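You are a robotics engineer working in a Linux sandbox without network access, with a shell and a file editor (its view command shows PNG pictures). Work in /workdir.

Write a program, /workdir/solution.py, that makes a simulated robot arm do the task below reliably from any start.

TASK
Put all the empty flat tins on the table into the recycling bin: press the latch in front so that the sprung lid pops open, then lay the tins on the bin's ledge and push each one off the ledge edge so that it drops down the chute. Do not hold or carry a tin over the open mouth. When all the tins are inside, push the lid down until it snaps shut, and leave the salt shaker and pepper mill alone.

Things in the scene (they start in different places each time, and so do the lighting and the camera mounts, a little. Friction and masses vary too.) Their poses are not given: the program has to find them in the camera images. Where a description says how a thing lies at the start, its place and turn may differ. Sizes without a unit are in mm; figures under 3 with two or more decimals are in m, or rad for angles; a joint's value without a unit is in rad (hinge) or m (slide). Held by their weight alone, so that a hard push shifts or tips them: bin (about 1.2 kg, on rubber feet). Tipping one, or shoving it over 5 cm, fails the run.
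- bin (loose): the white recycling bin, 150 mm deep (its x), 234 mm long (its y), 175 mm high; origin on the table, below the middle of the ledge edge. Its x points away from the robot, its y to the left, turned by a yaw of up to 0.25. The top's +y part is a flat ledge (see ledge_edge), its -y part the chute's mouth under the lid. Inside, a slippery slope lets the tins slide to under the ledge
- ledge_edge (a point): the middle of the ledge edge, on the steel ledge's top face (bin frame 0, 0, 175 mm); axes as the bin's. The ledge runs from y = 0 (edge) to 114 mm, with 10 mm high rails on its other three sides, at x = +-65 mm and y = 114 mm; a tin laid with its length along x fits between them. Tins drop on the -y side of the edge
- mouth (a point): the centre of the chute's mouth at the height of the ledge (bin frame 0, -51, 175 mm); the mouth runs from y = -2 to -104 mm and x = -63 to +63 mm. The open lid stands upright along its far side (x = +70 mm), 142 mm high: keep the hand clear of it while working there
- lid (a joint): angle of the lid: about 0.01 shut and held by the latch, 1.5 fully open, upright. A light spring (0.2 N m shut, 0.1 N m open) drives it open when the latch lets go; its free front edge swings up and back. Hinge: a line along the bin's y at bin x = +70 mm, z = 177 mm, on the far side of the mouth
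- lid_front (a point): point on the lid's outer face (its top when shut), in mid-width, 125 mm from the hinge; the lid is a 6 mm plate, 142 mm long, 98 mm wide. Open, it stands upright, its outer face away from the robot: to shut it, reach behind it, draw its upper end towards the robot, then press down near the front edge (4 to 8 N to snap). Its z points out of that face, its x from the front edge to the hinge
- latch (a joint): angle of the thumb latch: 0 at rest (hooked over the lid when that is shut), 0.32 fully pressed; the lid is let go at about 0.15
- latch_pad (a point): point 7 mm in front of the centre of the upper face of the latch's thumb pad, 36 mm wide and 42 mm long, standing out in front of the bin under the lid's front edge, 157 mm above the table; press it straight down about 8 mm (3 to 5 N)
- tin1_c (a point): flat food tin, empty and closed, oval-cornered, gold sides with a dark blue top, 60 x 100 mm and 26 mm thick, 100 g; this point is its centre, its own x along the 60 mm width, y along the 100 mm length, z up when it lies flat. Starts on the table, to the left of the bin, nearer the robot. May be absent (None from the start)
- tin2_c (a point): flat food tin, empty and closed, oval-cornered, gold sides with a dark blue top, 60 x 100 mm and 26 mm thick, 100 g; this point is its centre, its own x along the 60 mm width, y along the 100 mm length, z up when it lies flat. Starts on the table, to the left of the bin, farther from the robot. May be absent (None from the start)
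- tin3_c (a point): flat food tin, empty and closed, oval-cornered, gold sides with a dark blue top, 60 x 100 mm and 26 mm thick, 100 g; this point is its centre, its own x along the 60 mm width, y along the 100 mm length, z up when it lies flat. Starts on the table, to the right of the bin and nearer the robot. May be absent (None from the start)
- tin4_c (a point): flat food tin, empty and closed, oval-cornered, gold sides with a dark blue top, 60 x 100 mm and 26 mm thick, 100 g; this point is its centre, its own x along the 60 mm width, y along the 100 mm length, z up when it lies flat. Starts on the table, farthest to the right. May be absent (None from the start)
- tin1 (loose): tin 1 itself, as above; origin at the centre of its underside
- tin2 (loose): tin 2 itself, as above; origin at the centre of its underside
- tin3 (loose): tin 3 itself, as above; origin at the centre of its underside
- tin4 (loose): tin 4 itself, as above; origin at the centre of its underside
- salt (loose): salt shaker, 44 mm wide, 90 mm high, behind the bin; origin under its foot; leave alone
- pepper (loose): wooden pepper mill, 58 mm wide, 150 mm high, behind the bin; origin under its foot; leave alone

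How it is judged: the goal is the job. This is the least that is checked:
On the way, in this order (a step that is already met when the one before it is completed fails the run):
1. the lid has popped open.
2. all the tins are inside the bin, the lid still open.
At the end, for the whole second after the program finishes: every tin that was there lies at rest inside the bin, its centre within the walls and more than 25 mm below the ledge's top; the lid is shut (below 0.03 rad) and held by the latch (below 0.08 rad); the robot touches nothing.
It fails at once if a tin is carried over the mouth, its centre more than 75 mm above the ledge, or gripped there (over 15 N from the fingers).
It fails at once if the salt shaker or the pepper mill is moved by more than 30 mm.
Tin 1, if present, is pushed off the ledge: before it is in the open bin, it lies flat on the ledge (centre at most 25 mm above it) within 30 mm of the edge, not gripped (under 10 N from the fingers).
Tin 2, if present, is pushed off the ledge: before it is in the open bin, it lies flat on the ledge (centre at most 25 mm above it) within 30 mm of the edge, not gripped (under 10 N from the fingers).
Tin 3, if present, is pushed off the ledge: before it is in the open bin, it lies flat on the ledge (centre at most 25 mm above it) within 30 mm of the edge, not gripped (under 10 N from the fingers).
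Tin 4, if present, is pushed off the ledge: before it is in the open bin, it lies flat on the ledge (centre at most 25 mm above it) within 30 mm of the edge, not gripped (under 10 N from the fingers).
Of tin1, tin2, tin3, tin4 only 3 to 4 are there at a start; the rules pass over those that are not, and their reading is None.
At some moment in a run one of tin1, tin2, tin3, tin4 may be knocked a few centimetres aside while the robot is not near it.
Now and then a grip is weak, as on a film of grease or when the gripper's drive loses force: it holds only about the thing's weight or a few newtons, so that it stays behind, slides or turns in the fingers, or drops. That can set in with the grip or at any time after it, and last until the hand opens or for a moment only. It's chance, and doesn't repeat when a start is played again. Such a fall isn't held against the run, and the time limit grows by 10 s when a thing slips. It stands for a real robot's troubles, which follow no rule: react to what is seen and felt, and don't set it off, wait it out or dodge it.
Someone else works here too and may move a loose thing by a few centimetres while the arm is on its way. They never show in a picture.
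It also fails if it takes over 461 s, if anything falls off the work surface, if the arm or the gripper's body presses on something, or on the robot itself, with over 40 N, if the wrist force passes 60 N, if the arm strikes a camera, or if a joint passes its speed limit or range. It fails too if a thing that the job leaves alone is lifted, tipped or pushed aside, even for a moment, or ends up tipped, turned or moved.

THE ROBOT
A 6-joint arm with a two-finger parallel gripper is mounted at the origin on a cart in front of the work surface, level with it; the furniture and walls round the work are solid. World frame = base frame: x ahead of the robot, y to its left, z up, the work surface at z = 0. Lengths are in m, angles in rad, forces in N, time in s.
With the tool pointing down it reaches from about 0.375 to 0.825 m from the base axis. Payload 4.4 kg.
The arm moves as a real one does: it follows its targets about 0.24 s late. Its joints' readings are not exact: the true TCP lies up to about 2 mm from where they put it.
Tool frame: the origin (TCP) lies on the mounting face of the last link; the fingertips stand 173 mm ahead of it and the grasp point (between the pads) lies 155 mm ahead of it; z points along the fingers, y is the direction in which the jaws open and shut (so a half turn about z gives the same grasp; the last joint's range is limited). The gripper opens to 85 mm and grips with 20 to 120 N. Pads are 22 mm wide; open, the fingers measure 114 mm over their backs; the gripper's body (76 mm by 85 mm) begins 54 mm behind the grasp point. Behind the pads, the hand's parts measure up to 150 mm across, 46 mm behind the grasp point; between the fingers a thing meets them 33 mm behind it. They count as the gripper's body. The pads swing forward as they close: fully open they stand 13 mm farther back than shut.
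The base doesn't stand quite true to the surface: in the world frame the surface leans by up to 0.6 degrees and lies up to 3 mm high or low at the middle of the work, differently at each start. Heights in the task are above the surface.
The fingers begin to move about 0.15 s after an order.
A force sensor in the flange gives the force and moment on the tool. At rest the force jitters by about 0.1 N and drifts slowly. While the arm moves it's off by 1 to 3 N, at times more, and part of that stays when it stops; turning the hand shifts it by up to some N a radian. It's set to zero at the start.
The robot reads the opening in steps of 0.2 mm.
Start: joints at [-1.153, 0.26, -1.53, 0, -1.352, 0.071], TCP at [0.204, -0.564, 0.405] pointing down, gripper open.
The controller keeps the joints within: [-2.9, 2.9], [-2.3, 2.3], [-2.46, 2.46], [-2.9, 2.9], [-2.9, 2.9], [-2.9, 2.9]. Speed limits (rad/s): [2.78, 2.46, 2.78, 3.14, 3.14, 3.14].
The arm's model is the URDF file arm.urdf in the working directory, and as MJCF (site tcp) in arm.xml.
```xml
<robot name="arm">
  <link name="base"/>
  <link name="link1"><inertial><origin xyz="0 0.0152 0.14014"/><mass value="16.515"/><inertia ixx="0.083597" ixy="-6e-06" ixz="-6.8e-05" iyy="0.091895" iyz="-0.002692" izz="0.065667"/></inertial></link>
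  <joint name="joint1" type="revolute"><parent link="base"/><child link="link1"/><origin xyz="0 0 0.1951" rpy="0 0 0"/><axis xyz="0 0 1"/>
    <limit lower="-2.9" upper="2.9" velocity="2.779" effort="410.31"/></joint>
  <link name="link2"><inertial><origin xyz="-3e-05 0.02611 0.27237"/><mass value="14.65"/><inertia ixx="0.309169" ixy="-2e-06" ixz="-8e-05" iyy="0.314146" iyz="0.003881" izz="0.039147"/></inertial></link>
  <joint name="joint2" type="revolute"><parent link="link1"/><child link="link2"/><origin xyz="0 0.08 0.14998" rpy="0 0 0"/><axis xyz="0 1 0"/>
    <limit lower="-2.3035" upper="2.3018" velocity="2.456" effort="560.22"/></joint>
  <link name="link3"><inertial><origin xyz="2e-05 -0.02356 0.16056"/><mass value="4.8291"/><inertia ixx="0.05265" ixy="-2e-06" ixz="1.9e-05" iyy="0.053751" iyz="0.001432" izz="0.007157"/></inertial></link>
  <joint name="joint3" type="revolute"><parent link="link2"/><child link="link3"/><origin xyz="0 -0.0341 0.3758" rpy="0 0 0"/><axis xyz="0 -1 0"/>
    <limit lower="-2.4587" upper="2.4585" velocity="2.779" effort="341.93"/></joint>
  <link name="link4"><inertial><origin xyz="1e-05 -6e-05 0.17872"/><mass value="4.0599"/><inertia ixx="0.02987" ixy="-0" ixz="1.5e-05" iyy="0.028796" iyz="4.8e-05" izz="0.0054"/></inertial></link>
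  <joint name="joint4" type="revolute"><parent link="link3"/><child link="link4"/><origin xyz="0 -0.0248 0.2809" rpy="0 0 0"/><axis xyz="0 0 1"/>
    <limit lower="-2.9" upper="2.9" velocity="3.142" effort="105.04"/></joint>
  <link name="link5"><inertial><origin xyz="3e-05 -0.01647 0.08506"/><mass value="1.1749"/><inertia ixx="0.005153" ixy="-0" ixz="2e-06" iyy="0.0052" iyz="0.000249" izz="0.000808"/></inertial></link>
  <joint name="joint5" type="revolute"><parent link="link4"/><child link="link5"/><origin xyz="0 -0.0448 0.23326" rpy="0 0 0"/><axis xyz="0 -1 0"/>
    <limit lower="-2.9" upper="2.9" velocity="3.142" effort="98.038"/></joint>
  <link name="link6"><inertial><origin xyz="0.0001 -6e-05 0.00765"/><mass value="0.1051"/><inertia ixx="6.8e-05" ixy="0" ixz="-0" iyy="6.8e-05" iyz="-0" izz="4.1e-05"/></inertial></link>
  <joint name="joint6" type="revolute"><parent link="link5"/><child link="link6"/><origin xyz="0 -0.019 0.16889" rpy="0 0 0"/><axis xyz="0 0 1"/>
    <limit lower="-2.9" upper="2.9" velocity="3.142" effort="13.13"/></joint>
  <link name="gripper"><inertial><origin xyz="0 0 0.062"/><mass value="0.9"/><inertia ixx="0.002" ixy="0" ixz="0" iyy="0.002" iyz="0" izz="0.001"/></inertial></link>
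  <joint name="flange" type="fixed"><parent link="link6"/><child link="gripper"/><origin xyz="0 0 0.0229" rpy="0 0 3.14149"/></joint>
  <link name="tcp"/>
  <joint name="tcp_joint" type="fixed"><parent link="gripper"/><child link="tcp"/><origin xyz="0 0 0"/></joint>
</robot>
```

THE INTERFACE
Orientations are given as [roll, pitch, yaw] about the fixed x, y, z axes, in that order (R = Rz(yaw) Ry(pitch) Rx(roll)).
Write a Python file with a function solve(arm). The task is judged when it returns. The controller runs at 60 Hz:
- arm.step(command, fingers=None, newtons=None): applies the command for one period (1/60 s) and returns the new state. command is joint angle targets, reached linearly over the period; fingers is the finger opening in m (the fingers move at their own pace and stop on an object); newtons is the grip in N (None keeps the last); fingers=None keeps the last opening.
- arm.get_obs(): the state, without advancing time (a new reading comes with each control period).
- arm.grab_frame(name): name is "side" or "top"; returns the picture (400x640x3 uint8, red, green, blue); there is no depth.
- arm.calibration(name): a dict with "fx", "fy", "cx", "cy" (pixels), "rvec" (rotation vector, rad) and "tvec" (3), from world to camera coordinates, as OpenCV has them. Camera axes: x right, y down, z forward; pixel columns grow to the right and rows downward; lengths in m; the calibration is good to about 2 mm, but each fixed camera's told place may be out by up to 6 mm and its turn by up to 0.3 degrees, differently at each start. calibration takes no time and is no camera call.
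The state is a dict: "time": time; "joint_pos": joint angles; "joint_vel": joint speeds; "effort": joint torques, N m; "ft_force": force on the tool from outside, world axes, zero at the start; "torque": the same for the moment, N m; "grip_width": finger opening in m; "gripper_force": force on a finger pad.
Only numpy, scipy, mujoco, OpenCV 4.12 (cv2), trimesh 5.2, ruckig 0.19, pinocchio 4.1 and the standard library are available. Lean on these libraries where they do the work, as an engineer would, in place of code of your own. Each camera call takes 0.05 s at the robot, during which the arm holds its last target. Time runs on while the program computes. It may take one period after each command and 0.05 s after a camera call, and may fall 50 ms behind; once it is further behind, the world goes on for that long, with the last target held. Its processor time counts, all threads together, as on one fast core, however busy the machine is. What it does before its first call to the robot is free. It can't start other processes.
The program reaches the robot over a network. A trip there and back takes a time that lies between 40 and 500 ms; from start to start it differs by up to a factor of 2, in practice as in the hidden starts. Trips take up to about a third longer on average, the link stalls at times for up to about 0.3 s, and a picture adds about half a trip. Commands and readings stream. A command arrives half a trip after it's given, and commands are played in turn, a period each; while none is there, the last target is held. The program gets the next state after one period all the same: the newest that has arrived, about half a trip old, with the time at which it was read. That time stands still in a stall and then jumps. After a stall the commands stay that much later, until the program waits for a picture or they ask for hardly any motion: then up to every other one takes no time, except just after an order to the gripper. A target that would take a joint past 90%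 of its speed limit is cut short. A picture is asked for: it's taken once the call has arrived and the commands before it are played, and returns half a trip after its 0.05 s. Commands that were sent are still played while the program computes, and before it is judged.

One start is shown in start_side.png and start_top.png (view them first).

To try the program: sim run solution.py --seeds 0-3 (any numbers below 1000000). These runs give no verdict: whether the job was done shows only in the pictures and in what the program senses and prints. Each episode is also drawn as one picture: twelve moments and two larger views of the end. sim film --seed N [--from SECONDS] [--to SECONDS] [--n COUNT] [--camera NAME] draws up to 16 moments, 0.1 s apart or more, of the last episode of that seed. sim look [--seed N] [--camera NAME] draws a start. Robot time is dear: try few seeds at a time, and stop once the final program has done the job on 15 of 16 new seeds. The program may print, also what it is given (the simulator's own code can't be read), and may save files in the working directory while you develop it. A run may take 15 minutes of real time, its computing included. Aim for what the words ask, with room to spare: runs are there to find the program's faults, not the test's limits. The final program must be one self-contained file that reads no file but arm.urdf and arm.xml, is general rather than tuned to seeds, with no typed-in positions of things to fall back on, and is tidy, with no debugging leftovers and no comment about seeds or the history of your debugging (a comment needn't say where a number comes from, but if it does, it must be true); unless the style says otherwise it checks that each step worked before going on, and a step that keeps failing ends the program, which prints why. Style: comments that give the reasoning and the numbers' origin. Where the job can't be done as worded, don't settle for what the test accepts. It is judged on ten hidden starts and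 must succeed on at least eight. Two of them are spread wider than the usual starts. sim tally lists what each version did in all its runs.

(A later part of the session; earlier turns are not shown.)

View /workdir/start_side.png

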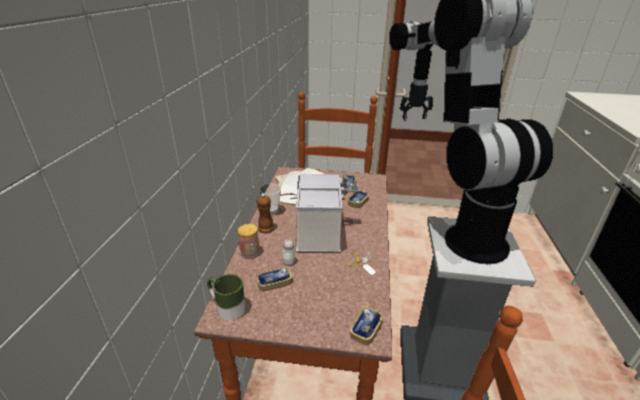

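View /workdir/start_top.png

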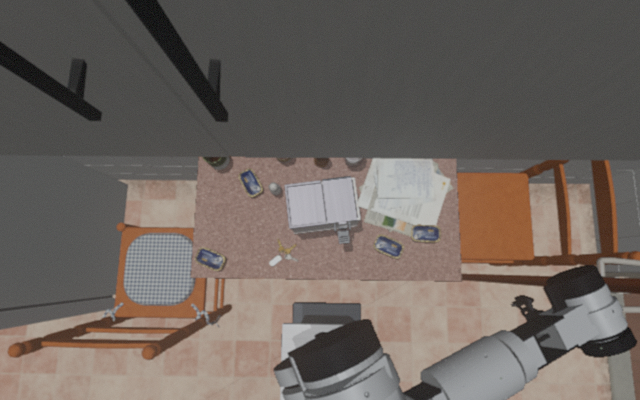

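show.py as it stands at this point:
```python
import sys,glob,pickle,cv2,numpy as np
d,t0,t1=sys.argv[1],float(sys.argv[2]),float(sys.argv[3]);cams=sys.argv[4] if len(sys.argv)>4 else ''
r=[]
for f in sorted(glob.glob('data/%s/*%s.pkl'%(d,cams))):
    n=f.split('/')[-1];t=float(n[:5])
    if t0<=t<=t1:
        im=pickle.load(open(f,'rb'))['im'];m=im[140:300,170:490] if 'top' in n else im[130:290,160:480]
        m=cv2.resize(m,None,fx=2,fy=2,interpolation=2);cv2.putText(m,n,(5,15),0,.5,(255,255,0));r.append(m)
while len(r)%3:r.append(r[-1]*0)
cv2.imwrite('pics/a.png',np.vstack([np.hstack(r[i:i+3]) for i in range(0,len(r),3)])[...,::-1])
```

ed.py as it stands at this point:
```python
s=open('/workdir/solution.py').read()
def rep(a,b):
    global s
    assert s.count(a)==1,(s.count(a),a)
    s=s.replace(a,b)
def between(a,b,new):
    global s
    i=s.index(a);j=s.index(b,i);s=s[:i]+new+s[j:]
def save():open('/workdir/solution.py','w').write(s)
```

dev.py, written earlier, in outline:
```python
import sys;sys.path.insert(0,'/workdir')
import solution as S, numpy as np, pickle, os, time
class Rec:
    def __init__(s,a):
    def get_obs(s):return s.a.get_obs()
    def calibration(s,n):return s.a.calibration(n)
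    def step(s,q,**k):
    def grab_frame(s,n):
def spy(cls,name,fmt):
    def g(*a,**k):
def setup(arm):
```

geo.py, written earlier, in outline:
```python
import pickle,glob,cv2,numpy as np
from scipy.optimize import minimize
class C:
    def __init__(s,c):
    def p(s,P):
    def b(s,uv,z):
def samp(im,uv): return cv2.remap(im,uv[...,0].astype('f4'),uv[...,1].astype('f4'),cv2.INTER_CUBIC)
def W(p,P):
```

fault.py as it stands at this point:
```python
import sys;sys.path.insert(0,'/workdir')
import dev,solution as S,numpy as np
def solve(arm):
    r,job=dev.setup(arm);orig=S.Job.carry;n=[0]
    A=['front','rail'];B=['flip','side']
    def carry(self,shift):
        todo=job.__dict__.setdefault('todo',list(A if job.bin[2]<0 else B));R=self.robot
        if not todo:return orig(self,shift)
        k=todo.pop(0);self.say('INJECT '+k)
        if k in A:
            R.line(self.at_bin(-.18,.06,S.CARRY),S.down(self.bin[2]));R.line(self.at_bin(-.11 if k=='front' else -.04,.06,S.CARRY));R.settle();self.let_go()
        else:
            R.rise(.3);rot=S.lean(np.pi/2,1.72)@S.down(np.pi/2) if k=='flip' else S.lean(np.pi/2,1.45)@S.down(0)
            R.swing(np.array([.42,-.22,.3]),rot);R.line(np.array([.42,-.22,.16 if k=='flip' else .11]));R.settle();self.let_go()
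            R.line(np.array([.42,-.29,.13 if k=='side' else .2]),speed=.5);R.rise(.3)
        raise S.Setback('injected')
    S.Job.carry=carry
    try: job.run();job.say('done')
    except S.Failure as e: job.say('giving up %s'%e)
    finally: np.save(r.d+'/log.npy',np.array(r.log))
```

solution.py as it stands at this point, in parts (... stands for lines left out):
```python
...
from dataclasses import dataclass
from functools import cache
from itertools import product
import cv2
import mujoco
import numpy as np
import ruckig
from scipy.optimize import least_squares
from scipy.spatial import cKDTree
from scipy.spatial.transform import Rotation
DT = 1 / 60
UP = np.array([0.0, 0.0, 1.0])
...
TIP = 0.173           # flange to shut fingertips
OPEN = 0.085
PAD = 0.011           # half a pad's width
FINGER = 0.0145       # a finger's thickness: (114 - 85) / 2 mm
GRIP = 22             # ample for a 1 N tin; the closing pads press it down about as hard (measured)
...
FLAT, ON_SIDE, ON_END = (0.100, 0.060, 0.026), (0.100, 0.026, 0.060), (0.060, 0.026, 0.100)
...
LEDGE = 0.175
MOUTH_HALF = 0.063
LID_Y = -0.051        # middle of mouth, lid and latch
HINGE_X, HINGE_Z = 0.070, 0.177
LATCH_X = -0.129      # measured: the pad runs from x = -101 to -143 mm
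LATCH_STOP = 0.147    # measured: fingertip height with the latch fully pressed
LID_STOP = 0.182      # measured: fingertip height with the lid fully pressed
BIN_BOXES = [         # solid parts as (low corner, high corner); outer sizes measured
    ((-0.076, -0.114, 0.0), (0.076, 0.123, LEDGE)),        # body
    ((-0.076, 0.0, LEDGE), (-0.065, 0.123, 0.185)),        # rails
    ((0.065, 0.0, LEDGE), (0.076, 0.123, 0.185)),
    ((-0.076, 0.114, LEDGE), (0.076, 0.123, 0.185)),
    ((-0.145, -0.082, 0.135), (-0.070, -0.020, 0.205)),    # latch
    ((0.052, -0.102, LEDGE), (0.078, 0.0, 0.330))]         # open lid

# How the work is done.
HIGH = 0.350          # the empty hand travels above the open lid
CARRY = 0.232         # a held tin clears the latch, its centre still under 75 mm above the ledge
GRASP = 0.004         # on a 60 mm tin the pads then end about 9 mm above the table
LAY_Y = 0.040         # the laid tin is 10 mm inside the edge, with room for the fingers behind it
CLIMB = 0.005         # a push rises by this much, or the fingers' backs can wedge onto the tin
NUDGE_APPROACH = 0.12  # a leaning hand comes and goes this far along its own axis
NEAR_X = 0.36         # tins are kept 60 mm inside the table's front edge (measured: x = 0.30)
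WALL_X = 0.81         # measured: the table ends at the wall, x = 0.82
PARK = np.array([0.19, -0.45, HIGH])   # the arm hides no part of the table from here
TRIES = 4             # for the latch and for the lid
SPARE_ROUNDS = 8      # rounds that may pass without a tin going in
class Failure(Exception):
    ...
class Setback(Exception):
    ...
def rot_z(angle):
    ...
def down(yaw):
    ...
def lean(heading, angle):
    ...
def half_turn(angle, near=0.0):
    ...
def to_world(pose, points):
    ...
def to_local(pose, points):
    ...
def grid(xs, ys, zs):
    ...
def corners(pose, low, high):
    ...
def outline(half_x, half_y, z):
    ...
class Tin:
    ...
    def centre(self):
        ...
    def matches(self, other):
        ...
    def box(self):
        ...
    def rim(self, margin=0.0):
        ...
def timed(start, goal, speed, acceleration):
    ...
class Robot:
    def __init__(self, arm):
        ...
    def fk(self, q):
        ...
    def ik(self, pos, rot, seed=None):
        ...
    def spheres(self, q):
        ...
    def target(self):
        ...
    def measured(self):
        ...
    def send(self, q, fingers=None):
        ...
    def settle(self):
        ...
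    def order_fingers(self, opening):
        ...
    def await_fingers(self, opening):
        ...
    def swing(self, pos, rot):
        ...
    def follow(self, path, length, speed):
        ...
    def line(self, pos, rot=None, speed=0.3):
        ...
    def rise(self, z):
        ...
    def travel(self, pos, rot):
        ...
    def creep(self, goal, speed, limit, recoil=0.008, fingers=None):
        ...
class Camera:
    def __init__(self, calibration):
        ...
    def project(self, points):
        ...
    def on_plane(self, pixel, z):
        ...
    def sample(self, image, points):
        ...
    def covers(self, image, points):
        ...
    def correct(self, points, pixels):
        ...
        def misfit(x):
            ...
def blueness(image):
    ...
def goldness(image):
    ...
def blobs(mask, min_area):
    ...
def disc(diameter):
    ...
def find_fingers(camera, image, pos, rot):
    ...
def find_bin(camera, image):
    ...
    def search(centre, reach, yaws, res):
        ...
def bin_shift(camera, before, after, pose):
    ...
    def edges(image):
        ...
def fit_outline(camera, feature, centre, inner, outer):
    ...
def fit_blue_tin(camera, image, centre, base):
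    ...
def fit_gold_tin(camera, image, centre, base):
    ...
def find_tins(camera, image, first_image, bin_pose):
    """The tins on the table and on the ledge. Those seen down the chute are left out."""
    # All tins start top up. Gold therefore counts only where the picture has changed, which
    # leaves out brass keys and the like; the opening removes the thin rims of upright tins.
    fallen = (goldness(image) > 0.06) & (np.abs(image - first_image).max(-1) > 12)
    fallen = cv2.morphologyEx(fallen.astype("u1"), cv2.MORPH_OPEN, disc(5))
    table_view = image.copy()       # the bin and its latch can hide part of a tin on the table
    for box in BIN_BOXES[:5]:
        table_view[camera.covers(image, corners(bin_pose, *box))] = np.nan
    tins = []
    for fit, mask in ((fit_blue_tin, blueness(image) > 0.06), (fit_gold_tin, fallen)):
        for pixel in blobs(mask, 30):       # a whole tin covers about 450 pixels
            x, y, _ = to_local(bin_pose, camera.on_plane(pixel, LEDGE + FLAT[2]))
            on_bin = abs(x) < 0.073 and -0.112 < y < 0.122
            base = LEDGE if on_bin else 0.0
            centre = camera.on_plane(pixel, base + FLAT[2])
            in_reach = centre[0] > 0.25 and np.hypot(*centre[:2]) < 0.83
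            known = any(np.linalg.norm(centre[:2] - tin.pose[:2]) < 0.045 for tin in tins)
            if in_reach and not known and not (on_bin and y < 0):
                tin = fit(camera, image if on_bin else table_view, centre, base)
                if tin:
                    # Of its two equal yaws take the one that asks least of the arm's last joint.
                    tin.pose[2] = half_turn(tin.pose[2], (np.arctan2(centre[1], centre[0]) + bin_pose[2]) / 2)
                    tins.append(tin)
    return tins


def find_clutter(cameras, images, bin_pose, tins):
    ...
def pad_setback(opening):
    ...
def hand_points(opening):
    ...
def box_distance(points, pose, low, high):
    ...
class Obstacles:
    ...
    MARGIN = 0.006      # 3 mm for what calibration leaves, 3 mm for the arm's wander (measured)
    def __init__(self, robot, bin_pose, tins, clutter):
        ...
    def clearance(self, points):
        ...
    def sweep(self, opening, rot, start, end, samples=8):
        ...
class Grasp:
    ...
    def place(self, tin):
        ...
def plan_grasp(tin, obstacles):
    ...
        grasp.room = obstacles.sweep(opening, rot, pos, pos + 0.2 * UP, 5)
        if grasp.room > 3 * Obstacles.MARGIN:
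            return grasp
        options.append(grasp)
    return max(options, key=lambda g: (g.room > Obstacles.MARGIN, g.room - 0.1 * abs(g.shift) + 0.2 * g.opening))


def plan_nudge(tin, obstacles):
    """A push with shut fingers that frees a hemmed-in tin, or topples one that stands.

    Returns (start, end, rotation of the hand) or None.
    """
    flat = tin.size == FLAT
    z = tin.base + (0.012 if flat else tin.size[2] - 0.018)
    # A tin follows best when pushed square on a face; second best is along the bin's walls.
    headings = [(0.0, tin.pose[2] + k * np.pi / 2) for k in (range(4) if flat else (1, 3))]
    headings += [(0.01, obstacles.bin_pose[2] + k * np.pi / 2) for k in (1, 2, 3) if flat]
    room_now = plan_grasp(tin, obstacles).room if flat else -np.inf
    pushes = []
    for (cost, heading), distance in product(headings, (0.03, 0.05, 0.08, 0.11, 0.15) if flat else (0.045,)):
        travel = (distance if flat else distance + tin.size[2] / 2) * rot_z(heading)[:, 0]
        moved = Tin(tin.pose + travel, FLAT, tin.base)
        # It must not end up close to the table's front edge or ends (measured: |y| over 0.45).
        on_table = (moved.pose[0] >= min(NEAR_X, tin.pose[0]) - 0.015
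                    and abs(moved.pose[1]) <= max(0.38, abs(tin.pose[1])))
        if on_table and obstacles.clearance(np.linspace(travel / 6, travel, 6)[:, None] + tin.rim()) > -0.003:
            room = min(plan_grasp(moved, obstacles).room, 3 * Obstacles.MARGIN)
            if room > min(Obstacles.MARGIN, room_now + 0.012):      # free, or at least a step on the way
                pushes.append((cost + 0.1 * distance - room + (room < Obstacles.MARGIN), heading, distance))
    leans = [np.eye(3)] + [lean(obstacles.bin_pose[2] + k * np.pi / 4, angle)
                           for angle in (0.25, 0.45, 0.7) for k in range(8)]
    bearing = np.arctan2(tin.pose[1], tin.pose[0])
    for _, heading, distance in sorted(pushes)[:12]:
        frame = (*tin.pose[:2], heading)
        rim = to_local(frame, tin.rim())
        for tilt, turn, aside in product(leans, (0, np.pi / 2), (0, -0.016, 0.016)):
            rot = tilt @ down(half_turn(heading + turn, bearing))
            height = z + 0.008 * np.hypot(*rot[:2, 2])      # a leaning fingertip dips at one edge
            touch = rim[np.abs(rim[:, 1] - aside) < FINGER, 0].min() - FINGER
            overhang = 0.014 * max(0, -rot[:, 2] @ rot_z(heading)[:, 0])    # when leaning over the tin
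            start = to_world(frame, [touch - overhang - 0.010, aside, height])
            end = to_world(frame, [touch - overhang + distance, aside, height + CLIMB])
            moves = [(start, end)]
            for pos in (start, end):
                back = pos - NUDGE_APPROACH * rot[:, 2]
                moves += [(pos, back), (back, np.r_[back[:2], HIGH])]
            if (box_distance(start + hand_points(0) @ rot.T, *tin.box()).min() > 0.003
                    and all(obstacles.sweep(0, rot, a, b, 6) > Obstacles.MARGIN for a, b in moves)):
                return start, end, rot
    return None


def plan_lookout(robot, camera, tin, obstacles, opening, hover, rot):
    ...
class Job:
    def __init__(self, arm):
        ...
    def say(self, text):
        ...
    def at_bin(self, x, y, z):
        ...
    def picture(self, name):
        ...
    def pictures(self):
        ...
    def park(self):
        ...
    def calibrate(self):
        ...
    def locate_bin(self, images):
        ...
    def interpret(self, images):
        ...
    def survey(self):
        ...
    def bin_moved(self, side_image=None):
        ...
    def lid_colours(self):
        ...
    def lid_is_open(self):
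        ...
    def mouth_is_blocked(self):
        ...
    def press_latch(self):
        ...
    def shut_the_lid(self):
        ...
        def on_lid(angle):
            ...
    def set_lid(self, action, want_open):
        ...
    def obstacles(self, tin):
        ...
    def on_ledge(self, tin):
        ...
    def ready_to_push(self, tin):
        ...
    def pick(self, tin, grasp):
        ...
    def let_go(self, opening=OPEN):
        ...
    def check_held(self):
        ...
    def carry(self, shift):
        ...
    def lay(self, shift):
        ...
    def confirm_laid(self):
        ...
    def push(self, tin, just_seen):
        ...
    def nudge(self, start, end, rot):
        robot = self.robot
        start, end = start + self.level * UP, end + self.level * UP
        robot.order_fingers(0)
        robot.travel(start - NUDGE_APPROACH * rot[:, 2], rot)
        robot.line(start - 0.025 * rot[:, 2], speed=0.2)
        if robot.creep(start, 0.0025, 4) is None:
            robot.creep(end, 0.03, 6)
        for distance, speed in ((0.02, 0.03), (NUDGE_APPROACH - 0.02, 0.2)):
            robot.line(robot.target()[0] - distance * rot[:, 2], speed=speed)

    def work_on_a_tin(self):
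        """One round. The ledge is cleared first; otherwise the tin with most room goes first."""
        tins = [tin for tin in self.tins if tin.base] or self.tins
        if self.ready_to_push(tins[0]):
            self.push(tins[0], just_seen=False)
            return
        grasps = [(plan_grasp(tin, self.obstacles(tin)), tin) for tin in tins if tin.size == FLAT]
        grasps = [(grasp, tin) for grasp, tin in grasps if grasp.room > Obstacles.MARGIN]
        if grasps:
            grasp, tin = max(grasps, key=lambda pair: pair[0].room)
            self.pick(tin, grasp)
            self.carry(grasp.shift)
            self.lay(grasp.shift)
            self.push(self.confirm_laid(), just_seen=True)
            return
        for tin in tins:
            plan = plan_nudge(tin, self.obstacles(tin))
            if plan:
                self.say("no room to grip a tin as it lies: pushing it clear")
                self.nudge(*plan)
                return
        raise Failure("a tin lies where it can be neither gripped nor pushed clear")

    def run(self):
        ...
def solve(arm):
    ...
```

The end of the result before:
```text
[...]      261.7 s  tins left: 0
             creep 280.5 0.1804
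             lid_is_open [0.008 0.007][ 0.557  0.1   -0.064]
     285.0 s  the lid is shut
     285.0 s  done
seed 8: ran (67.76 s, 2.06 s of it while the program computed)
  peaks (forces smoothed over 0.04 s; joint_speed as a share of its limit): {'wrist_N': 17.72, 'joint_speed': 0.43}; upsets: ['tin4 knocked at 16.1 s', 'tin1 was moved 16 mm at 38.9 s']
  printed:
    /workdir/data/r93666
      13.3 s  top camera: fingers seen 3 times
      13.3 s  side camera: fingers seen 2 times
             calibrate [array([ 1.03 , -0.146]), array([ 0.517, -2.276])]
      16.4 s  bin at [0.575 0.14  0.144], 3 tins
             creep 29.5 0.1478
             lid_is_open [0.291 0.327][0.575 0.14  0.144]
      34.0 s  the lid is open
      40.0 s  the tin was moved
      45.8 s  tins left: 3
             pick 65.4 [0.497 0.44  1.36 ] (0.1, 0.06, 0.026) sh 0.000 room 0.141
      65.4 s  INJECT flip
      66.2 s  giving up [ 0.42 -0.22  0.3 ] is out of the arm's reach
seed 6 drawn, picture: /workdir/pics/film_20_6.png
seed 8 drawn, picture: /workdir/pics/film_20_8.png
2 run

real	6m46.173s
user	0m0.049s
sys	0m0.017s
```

```bash
cd /workdir; python show.py r81083 30 300 top; cp pics/a.png pics/b.png;  python show.py r81083 170 245 side; python - <<'E'
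from solution import *
import pickle,glob
for f in sorted(glob.glob('data/r81083/*side.pkl')):
    d=pickle.load(open(f,'rb'))
    if d['bin'] is None:continue
    c=Camera.__new__(Camera);c.__dict__=d['cam'];z=LEDGE+d['level']+.026
    p,dr=fit_outline(c,blueness(d['im'].astype('f4')),to_world(d['bin'],[0,.04,0]),outline(.041,.02,z),outline(.05,.029,z));print(f,to_local(d['bin'],[*p[:2],0])[:2].round(3),dr.mean().round(3),np.percentile(dr,35).round(3))
E
```

View /workdir/pics/b.png

View /workdir/pics/a.png

```text
data/r81083/021.7_side.pkl [0.023 0.071] 0.014 -0.0
data/r81083/036.7_side.pkl [0.023 0.063] 0.014 0.001
data/r81083/066.5_side.pkl [0.023 0.062] 0.015 0.001
data/r81083/095.4_side.pkl [-0.028  0.061] 0.192 0.16
data/r81083/110.9_side.pkl [0.023 0.063] 0.014 0.001
data/r81083/113.8_side.pkl [0.032 0.015] 0.059 -0.013
data/r81083/126.8_side.pkl [-0.002  0.05 ] 0.193 0.155
data/r81083/138.6_side.pkl [0.023 0.063] 0.014 0.001
data/r81083/162.6_side.pkl [0.022 0.063] 0.014 0.0
data/r81083/165.8_side.pkl [0.021 0.071] 0.031 0.002
data/r81083/180.8_side.pkl [-0.001  0.049] 0.196 0.153
data/r81083/192.6_side.pkl [0.022 0.063] 0.015 0.001
data/r81083/215.1_side.pkl [0.023 0.063] 0.015 0.001
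data/r81083/219.2_side.pkl [0.029 0.016] 0.033 -0.003
data/r81083/235.8_side.pkl [0.023 0.069] 0.008 -0.001
data/r81083/240.8_side.pkl [0.023 0.067] 0.008 0.001
data/r81083/245.5_side.pkl [-0.019  0.018] 0.032 -0.0
data/r81083/262.2_side.pkl [0.023 0.063] 0.015 0.001
data/r81083/266.0_side.pkl [0.023 0.062] 0.015 0.002
data/r81083/285.5_side.pkl [0.023 0.072] 0.013 0.0
```

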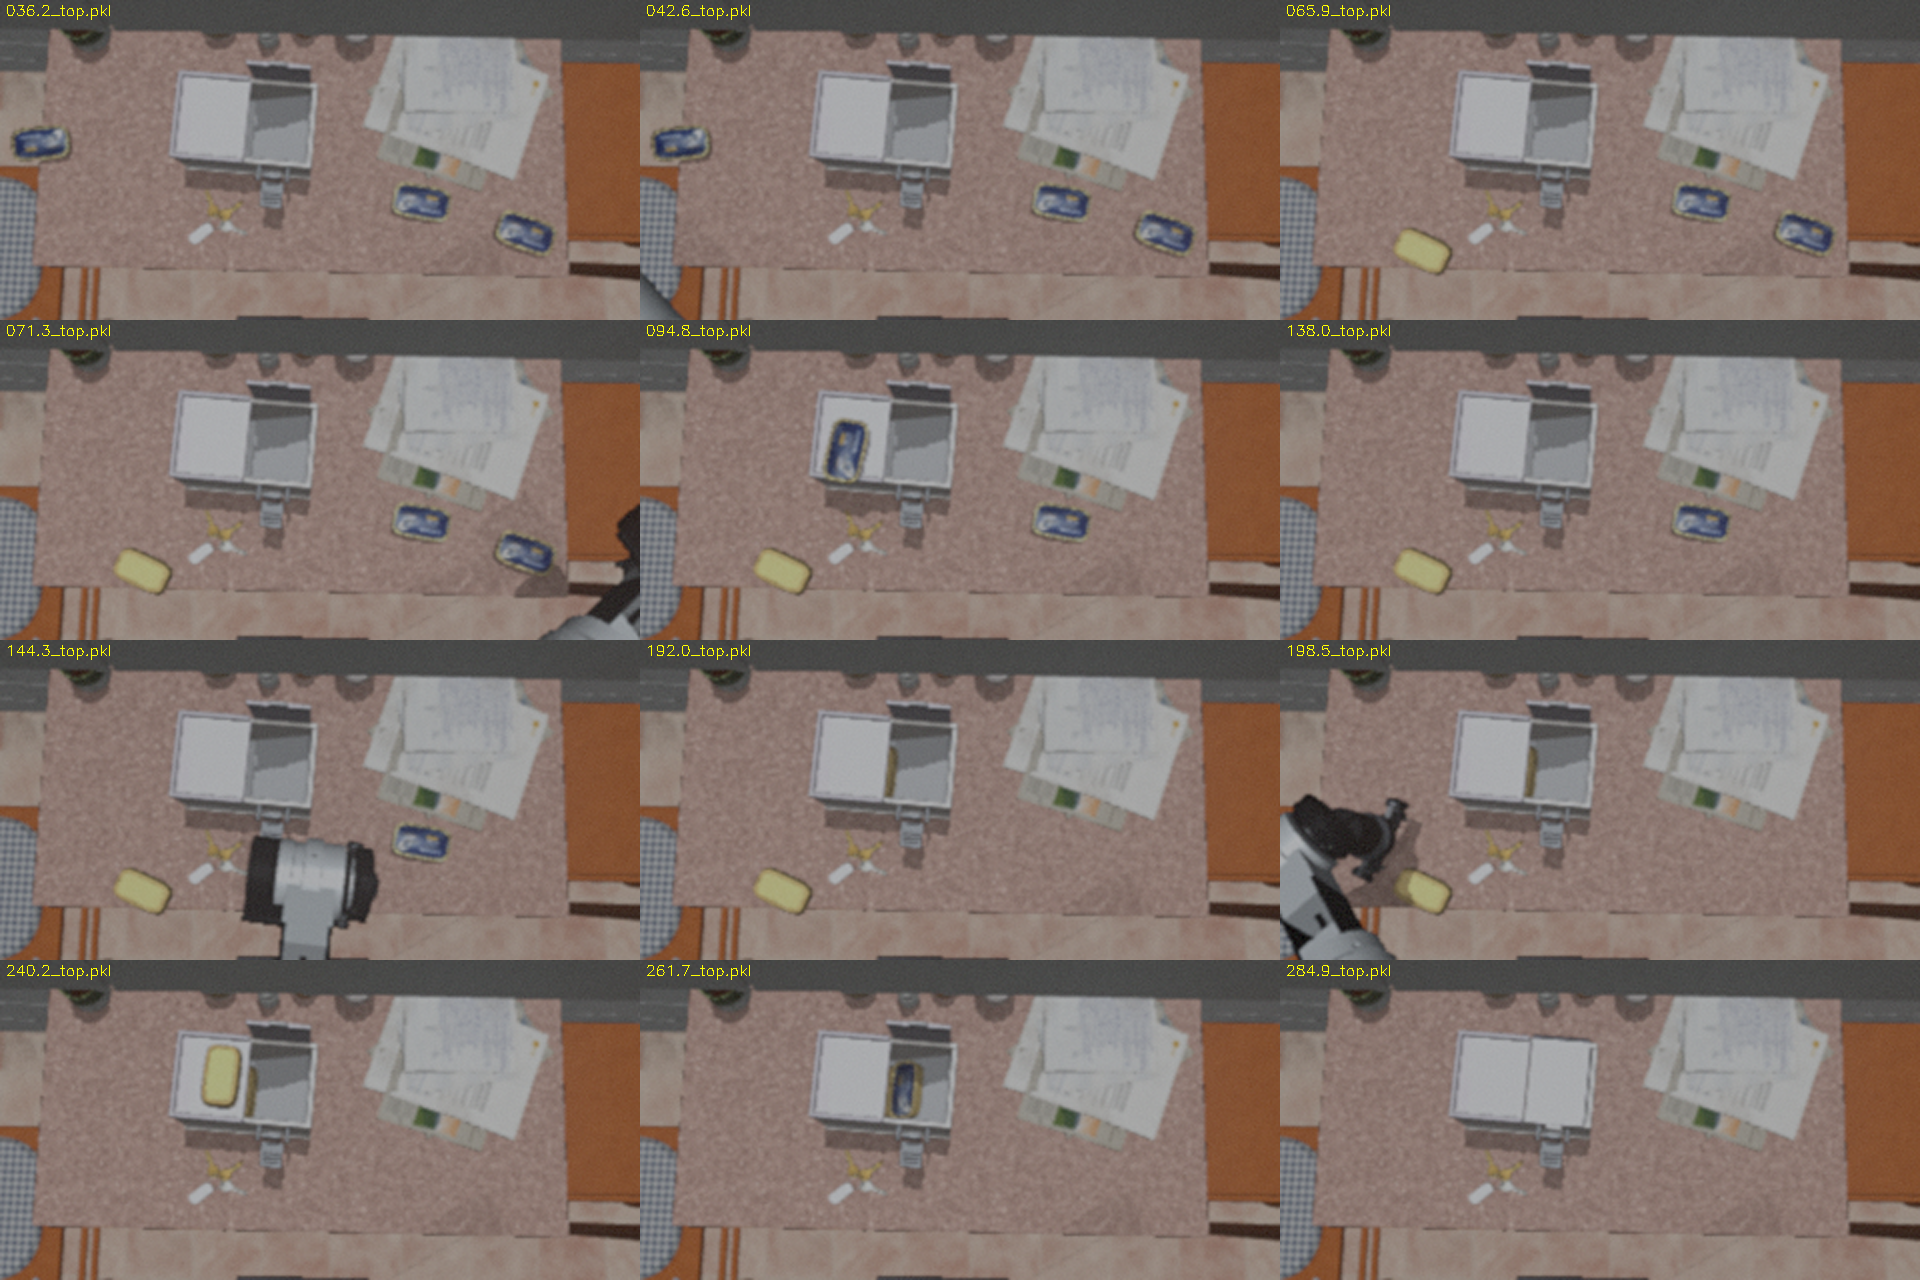

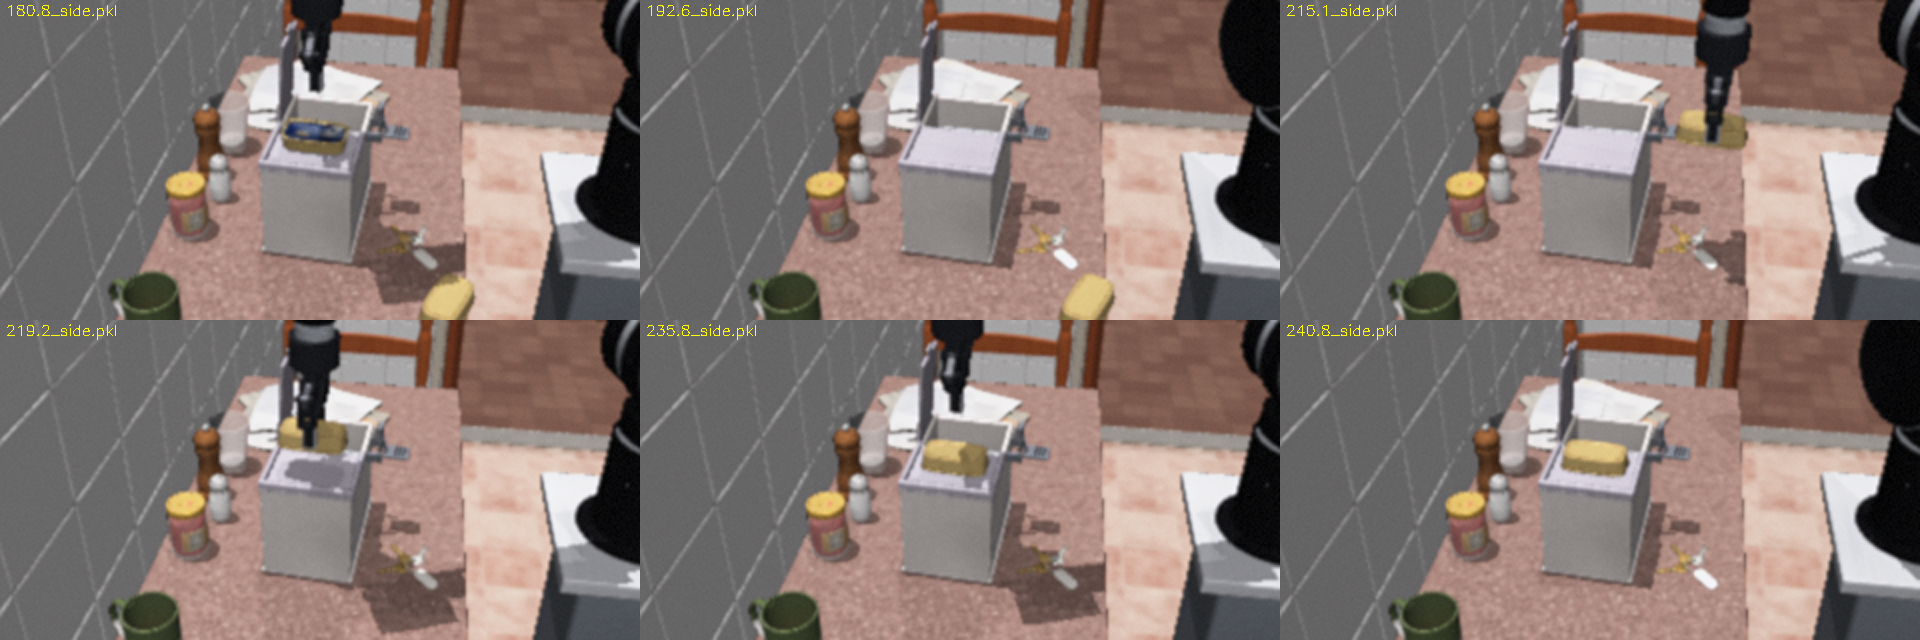

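```bash
cd /workdir; python - <<'E'
from ed import *
rep("""        robot.travel(start - NUDGE_APPROACH * rot[:, 2], rot)
""","""        # The hand crosses the table upright, because a leaning one dips during a swing.
        upright, above = down(np.arctan2(rot[1, 0], rot[0, 0])), start - NUDGE_APPROACH * rot[:, 2]
        robot.travel(np.r_[above[:2], HIGH], upright)
        robot.line(robot.target()[0], rot)
        robot.line(above)
""")
rep("""            robot.line(robot.target()[0] - distance * rot[:, 2], speed=speed)
""","""            robot.line(robot.target()[0] - distance * rot[:, 2], speed=speed)
        robot.rise(HIGH)
        robot.line(robot.target()[0], upright)
""")
save()
from solution import *
class A:
    def get_obs(s):return dict(joint_pos=np.zeros(6))
r=Robot(A())
for y in(-.1,-.15,-.22):
  for z in (.3,.11):
    q=r.ik(np.array([.45,y,z]),lean(np.pi/2,1.4)@down(0));print(y,z,q, q is not None and (r.spheres(q)[0][-8:][[0,-1]]).round(2).tolist())
E
cat > fault.py <<'E'
import sys;sys.path.insert(0,'/workdir')
import dev,solution as S,numpy as np
def solve(arm):
    r,job=dev.setup(arm);orig=S.Job.carry;op=S.Job.pick;R=job.robot
    dev.spy(S,'plan_nudge',lambda a,r:str((a[0],r)).replace('\n',''))
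    todo=['side','wall','bin']
    def pick(self,tin,g):
        if todo and todo[0]=='bin':
            todo.pop(0);self.say('INJECT bin');R.order_fingers(0);rot=S.lean(self.bin[2]-np.pi/2,.6)@S.down(self.bin[2])
            R.travel(self.at_bin(0,.16,.35),S.down(self.bin[2]));R.line(self.at_bin(0,.16,.3),rot);R.line(self.at_bin(0,.16,.035));R.line(self.at_bin(0,.108,.04),speed=.02);R.line(self.at_bin(0,.16,.04));R.rise(.35);R.line(R.target()[0],S.down(self.bin[2]))
        return op(self,tin,g)
    def carry(self,shift):
        if not todo or todo[0]=='bin' or job.__dict__.get('skip'):
            job.skip=False;return orig(self,shift)
        k=todo.pop(0);self.say('INJECT '+k)
        if k=='wall':
            R.line(self.at_bin(-.18,.06,S.CARRY),S.down(self.bin[2]+np.pi/2));R.line(self.at_bin(-.116,.05,S.CARRY));R.settle();self.let_go()
        else:
            R.rise(.3);rot=S.lean(np.pi/2,1.4)@S.down(0)
            R.swing(np.array([.45,-.15,.3]),S.down(0));R.line(np.array([.45,-.15,.3]),rot);R.line(np.array([.45,-.15,.095]));R.settle();self.let_go()
            R.line(np.array([.45,-.2,.1]),speed=.1);R.rise(.35);R.line(R.target()[0],S.down(0))
        raise S.Setback('injected')
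    S.Job.carry=carry;S.Job.pick=pick
    try: job.run();job.say('done')
    except S.Failure as e: job.say('giving up %s'%e)
    finally: np.save(r.d+'/log.npy',np.array(r.log))
E
```

```text
-0.1 0.3 [-0.77309318  0.61128751 -1.45465456  0.97660781 -2.12325018 -0.73784265] [[0.53, -0.44, 0.45], [0.45, -0.46, 0.36]]
-0.1 0.11 [-0.76494082  0.95083772 -1.38512402  0.87370965 -1.95462959 -0.97489186] [[0.55, -0.45, 0.24], [0.45, -0.46, 0.17]]
-0.15 0.3 [-0.82443256  0.69342446 -1.33061527  0.95882762 -2.18463044 -0.72754753] [[0.53, -0.49, 0.45], [0.45, -0.51, 0.36]]
-0.15 0.11 [-0.81623823  1.01763238 -1.26064531  0.84763946 -2.02105149 -0.95417118] [[0.55, -0.5, 0.24], [0.45, -0.51, 0.17]]
-0.22 0.3 [-0.88889198  0.82198944 -1.12859965  0.95284601 -2.27515811 -0.69472485] [[0.53, -0.56, 0.45], [0.45, -0.58, 0.36]]
-0.22 0.11 [-0.88047892  1.12836529 -1.05470201  0.82836395 -2.12247101 -0.91225702] [[0.54, -0.57, 0.24], [0.45, -0.58, 0.17]]
```

```bash
cd /workdir; sed -i 's/\.45,-\.15/.42,-.17/g; s/\.45,-\.2,/.42,-.22,/' fault.py; time sim run fault.py --seeds 5 | tee out.txt; python show.py $(grep -o 'r[0-9]\{5\}' out.txt | head -1) 30 500 top
```

View /workdir/pics/a.png

```text
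seed 5: ran (242.19 s, 5.94 s of it while the program computed)
  peaks (forces smoothed over 0.04 s; joint_speed as a share of its limit): {'wrist_N': 21.12, 'joint_speed': 0.45}; upsets: ['tin4 knocked at 64.8 s']
  printed:
    /workdir/data/r26605
      13.6 s  top camera: fingers seen 3 times
      13.6 s  side camera: fingers seen 2 times
             calibrate [array([ 0.374, -0.062]), array([-0.383,  0.013])]
      16.7 s  bin at [ 0.583  0.016 -0.112], 3 tins
             creep 32.2 0.1464
             lid_is_open [0.256 0.418][ 0.582  0.016 -0.112]
      36.5 s  the lid is open
             pick 55.4 [ 0.41  -0.407 -1.822] (0.1, 0.06, 0.026) sh 0.000 room 0.206
      55.4 s  INJECT side
      66.9 s  injected
      69.6 s  tins left: 3
             pick 90.9 [0.624 0.339 0.72 ] (0.1, 0.06, 0.026) sh 0.000 room 0.070
      90.9 s  INJECT wall
      95.4 s  injected
      99.7 s  tins left: 3
      99.7 s  INJECT bin
             pick 129.9 [ 0.434 -0.189  0.5  ] (0.1, 0.06, 0.026) sh 0.000 room 0.070
     130.7 s  the tin slipped from the fingers
     134.5 s  tins left: 3
             pick 154.1 [0.511 0.251 0.82 ] (0.1, 0.06, 0.026) sh 0.000 room 0.064
             creep 171.7 0.1774
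             fit_blue_tin [-0.003  0.047 -0.03 ]
     187.0 s  tins left: 2
             pick 206.1 [ 0.427 -0.183  0.5  ] (0.1, 0.06, 0.026) sh 0.000 room 0.049
             creep 223.1 0.1814
             fit_blue_tin [-0.002  0.046 -0.01 ]
     238.5 s  tins left: 1
             plan_nudge (Tin(pose=array([0.459, 0.032, 1.42 ]), size=(0.1, 0.06, 0.026), base=0.0), None)
     238.5 s  giving up a tin lies where it can be neither gripped nor pushed clear
seed 5 drawn, picture: /workdir/pics/film_21_5.png
1 run

real	6m10.252s
user	0m0.046s
sys	0m0.010s
```

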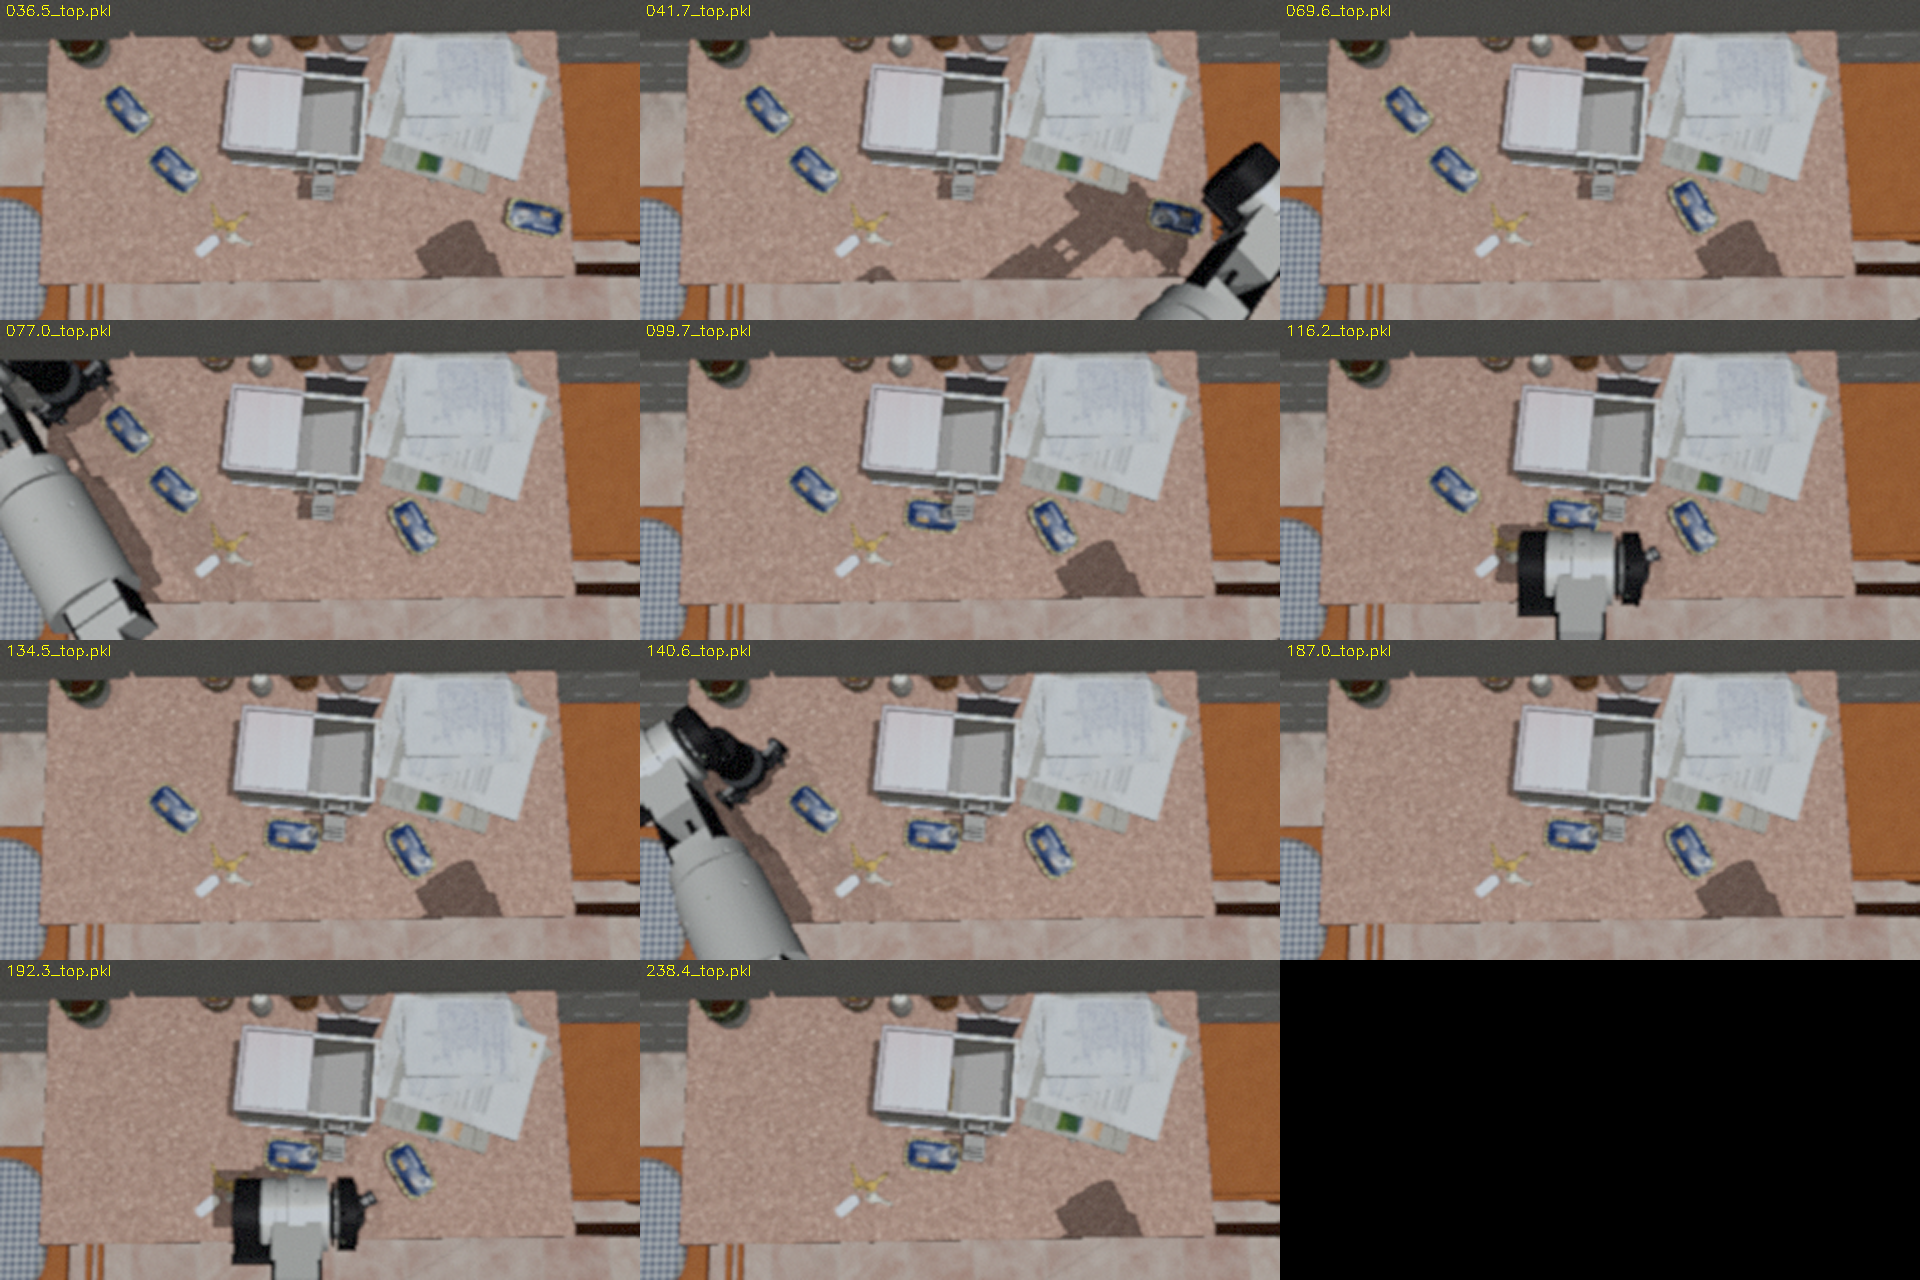

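```bash
cd /workdir; python - <<'E'
from ed import *
rep("""    ((-0.145, -0.082, 0.135), (-0.070, -0.020, 0.205)),    # latch
""","""    ((-0.104, -0.080, 0.138), (-0.070, -0.022, 0.205)),    # latch: bracket and hook
    ((-0.144, -0.070, 0.145), (-0.100, -0.032, 0.160)),    # latch: pad
""")
rep("BIN_BOXES[:5]","BIN_BOXES[:-1]")
rep("""second best is along the bin's walls.""","""second best is along or away from the bin.""")
rep("obstacles.bin_pose[2] + k * np.pi / 2) for k in (1, 2, 3) if flat]","obstacles.bin_pose[2] + k * np.pi / 4) for k in range(2, 7) if flat]")
rep("sorted(pushes)[:12]","sorted(pushes)[:24]")
rep("(0.25, 0.45, 0.7)","(0.2, 0.4, 0.6, 0.8)")
rep("(0, np.pi / 2), (0, -0.016, 0.016))","(0, np.pi / 2), (0, -0.018, 0.018))")
save()
E
cat > t5.py <<'E'
from solution import *
import geo,time,sys
class A:
    def __init__(s,d):s.d=d
    def get_obs(s):return s.d['obs']
    def calibration(s,n):return s.d['cal'][n]
k=int(sys.argv[1]);d=geo.D[k];j=Job(A(d));j.first={n:d['img'][n][0].astype('f4') for n in d['img']};j.interpret(j.first);j.tins=[];print(j.bin.round(3))
for x,a in((-.108,1.57),(-.125,1.53),(-.125,1.1),(-.125,2.05),(-.13,0.1)):
    o_=[]
    for y in(.07,.02,-.03,-.08,-.13):
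        t=Tin(np.r_[to_world(j.bin,[x,y,0])[:2],half_turn(j.bin[2]+a)]);o=j.obstacles(t);t0=time.time()
        if plan_grasp(t,o).room>o.MARGIN:o_.append('grasp');continue
        p=plan_nudge(t,o)
        if p is None:o_.append('NONE %.0fs'%(time.time()-t0))
        else:
            v=to_local(j.bin,p[1])-to_local(j.bin,p[0]);z=rot_z(-j.bin[2])@p[2][:,2];o_.append('(%d,%d|%.1f,%.1f)%.0fs'%(v[0]*1e3,v[1]*1e3,z[0],z[1],time.time()-t0))
    print(x,a,' '.join('%-26s'%s for s in o_))
E
for k in 5 8 4 0; do OMP_NUM_THREADS=1 python t5.py $k > o$k.txt & done; wait; cat o5.txt o8.txt o4.txt o0.txt
```

```text
[ 0.583  0.015 -0.112]
-0.108 1.57 (0,89|-0.0,-0.4)1s         (0,-119|0.4,-0.4)5s        NONE 7s                    (-84,84|0.0,0.6)4s         grasp                     
-0.125 1.53 (3,89|0.1,-0.1)1s          NONE 9s                    (-6,-159|0.2,-0.0)2s       (-1,-39|-0.0,-0.7)3s       grasp                     
-0.125 1.1 (-72,-142|-0.0,-0.2)1s     NONE 4s                    (0,-90|-0.0,-0.7)2s        (0,-39|-0.0,-0.7)3s        grasp                     
-0.125 2.05 (-27,53|0.4,-0.4)1s        NONE 5s                    (-41,79|0.0,0.7)1s         (55,-106|0.1,0.1)1s        (18,-35|0.1,0.1)0s        
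-0.13 0.1 grasp                      (0,60|-0.0,-0.6)3s         (0,-159|0.2,-0.0)6s        (8,-89|0.3,0.3)1s          (-39,-3|0.0,0.4)1s        
[0.576 0.136 0.144]
-0.108 1.57 (0,89|-0.0,-0.4)1s         NONE 5s                    NONE 8s                    (-84,84|0.4,0.4)5s         grasp                     
-0.125 1.53 (3,89|0.1,-0.1)1s          NONE 9s                    (-6,-159|0.2,-0.0)1s       (-1,-39|-0.0,-0.7)2s       grasp                     
-0.125 1.1 (-72,-142|-0.0,-0.2)1s     (-72,-142|0.3,0.3)1s       (0,-90|-0.0,-0.7)2s        (0,-40|-0.0,-0.7)4s        grasp                     
-0.125 2.05 (-27,53|0.4,-0.4)1s        (-18,35|0.5,0.5)6s         (-41,79|0.0,0.7)1s         (55,-106|0.2,-0.0)1s       (18,-35|0.2,-0.0)0s       
-0.13 0.1 grasp                      (0,60|-0.0,-0.6)3s         (-11,119|0.3,0.3)1s        (8,-89|0.3,0.3)1s          (-39,-3|0.0,0.4)0s        
[ 0.547  0.131 -0.208]
-0.108 1.57 (0,89|-0.0,-0.4)1s         (0,159|0.4,-0.4)1s         (0,-119|0.5,-0.5)1s        (0,-89|0.5,-0.5)1s         grasp                     
-0.125 1.53 (3,89|0.1,-0.1)1s          (6,159|0.4,-0.4)1s         (-4,-119|0.4,-0.4)1s       (-2,-59|0.4,-0.4)1s        grasp                     
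-0.125 1.1 (-63,-63|0.4,-0.4)3s       (-54,-106|0.3,-0.3)3s      (-40,-80|0.3,-0.3)1s       (-18,-35|0.4,-0.4)1s       grasp                     
-0.125 2.05 (-27,53|0.4,-0.4)1s        (-41,79|0.5,-0.5)1s        (-41,79|0.0,0.7)1s         (55,-106|0.0,0.6)1s        (18,-35|0.0,0.2)1s        
-0.13 0.1 grasp                      (-5,59|0.3,-0.3)1s         (-11,119|0.5,-0.5)2s       (8,-89|0.0,0.7)1s          (-39,-3|0.0,0.4)0s        
[0.591 0.037 0.216]
-0.108 1.57 (0,89|-0.0,-0.4)1s         (0,159|0.5,0.5)1s          (0,-119|0.5,0.5)1s         (0,-89|0.5,0.5)1s          grasp                     
-0.125 1.53 (3,89|0.1,-0.1)1s          (-6,-159|0.4,0.4)1s        (-4,-119|0.4,0.4)0s        (-2,-59|0.4,0.4)0s         grasp                     
-0.125 1.1 (-72,-142|0.2,0.0)1s       (-72,-142|0.3,0.3)1s       (0,-89|0.4,0.4)3s          (0,-59|0.4,0.4)3s          grasp                     
-0.125 2.05 (0,59|0.4,0.4)4s           (-41,79|0.5,0.5)1s         (-41,79|0.4,0.4)1s         (55,-106|0.2,0.0)1s        (18,-35|0.2,0.0)0s        
-0.13 0.1 grasp                      (-5,59|0.4,0.4)1s          (-11,119|0.3,0.3)1s        (8,-89|0.3,0.3)1s          (-39,-3|0.0,0.4)1s
```

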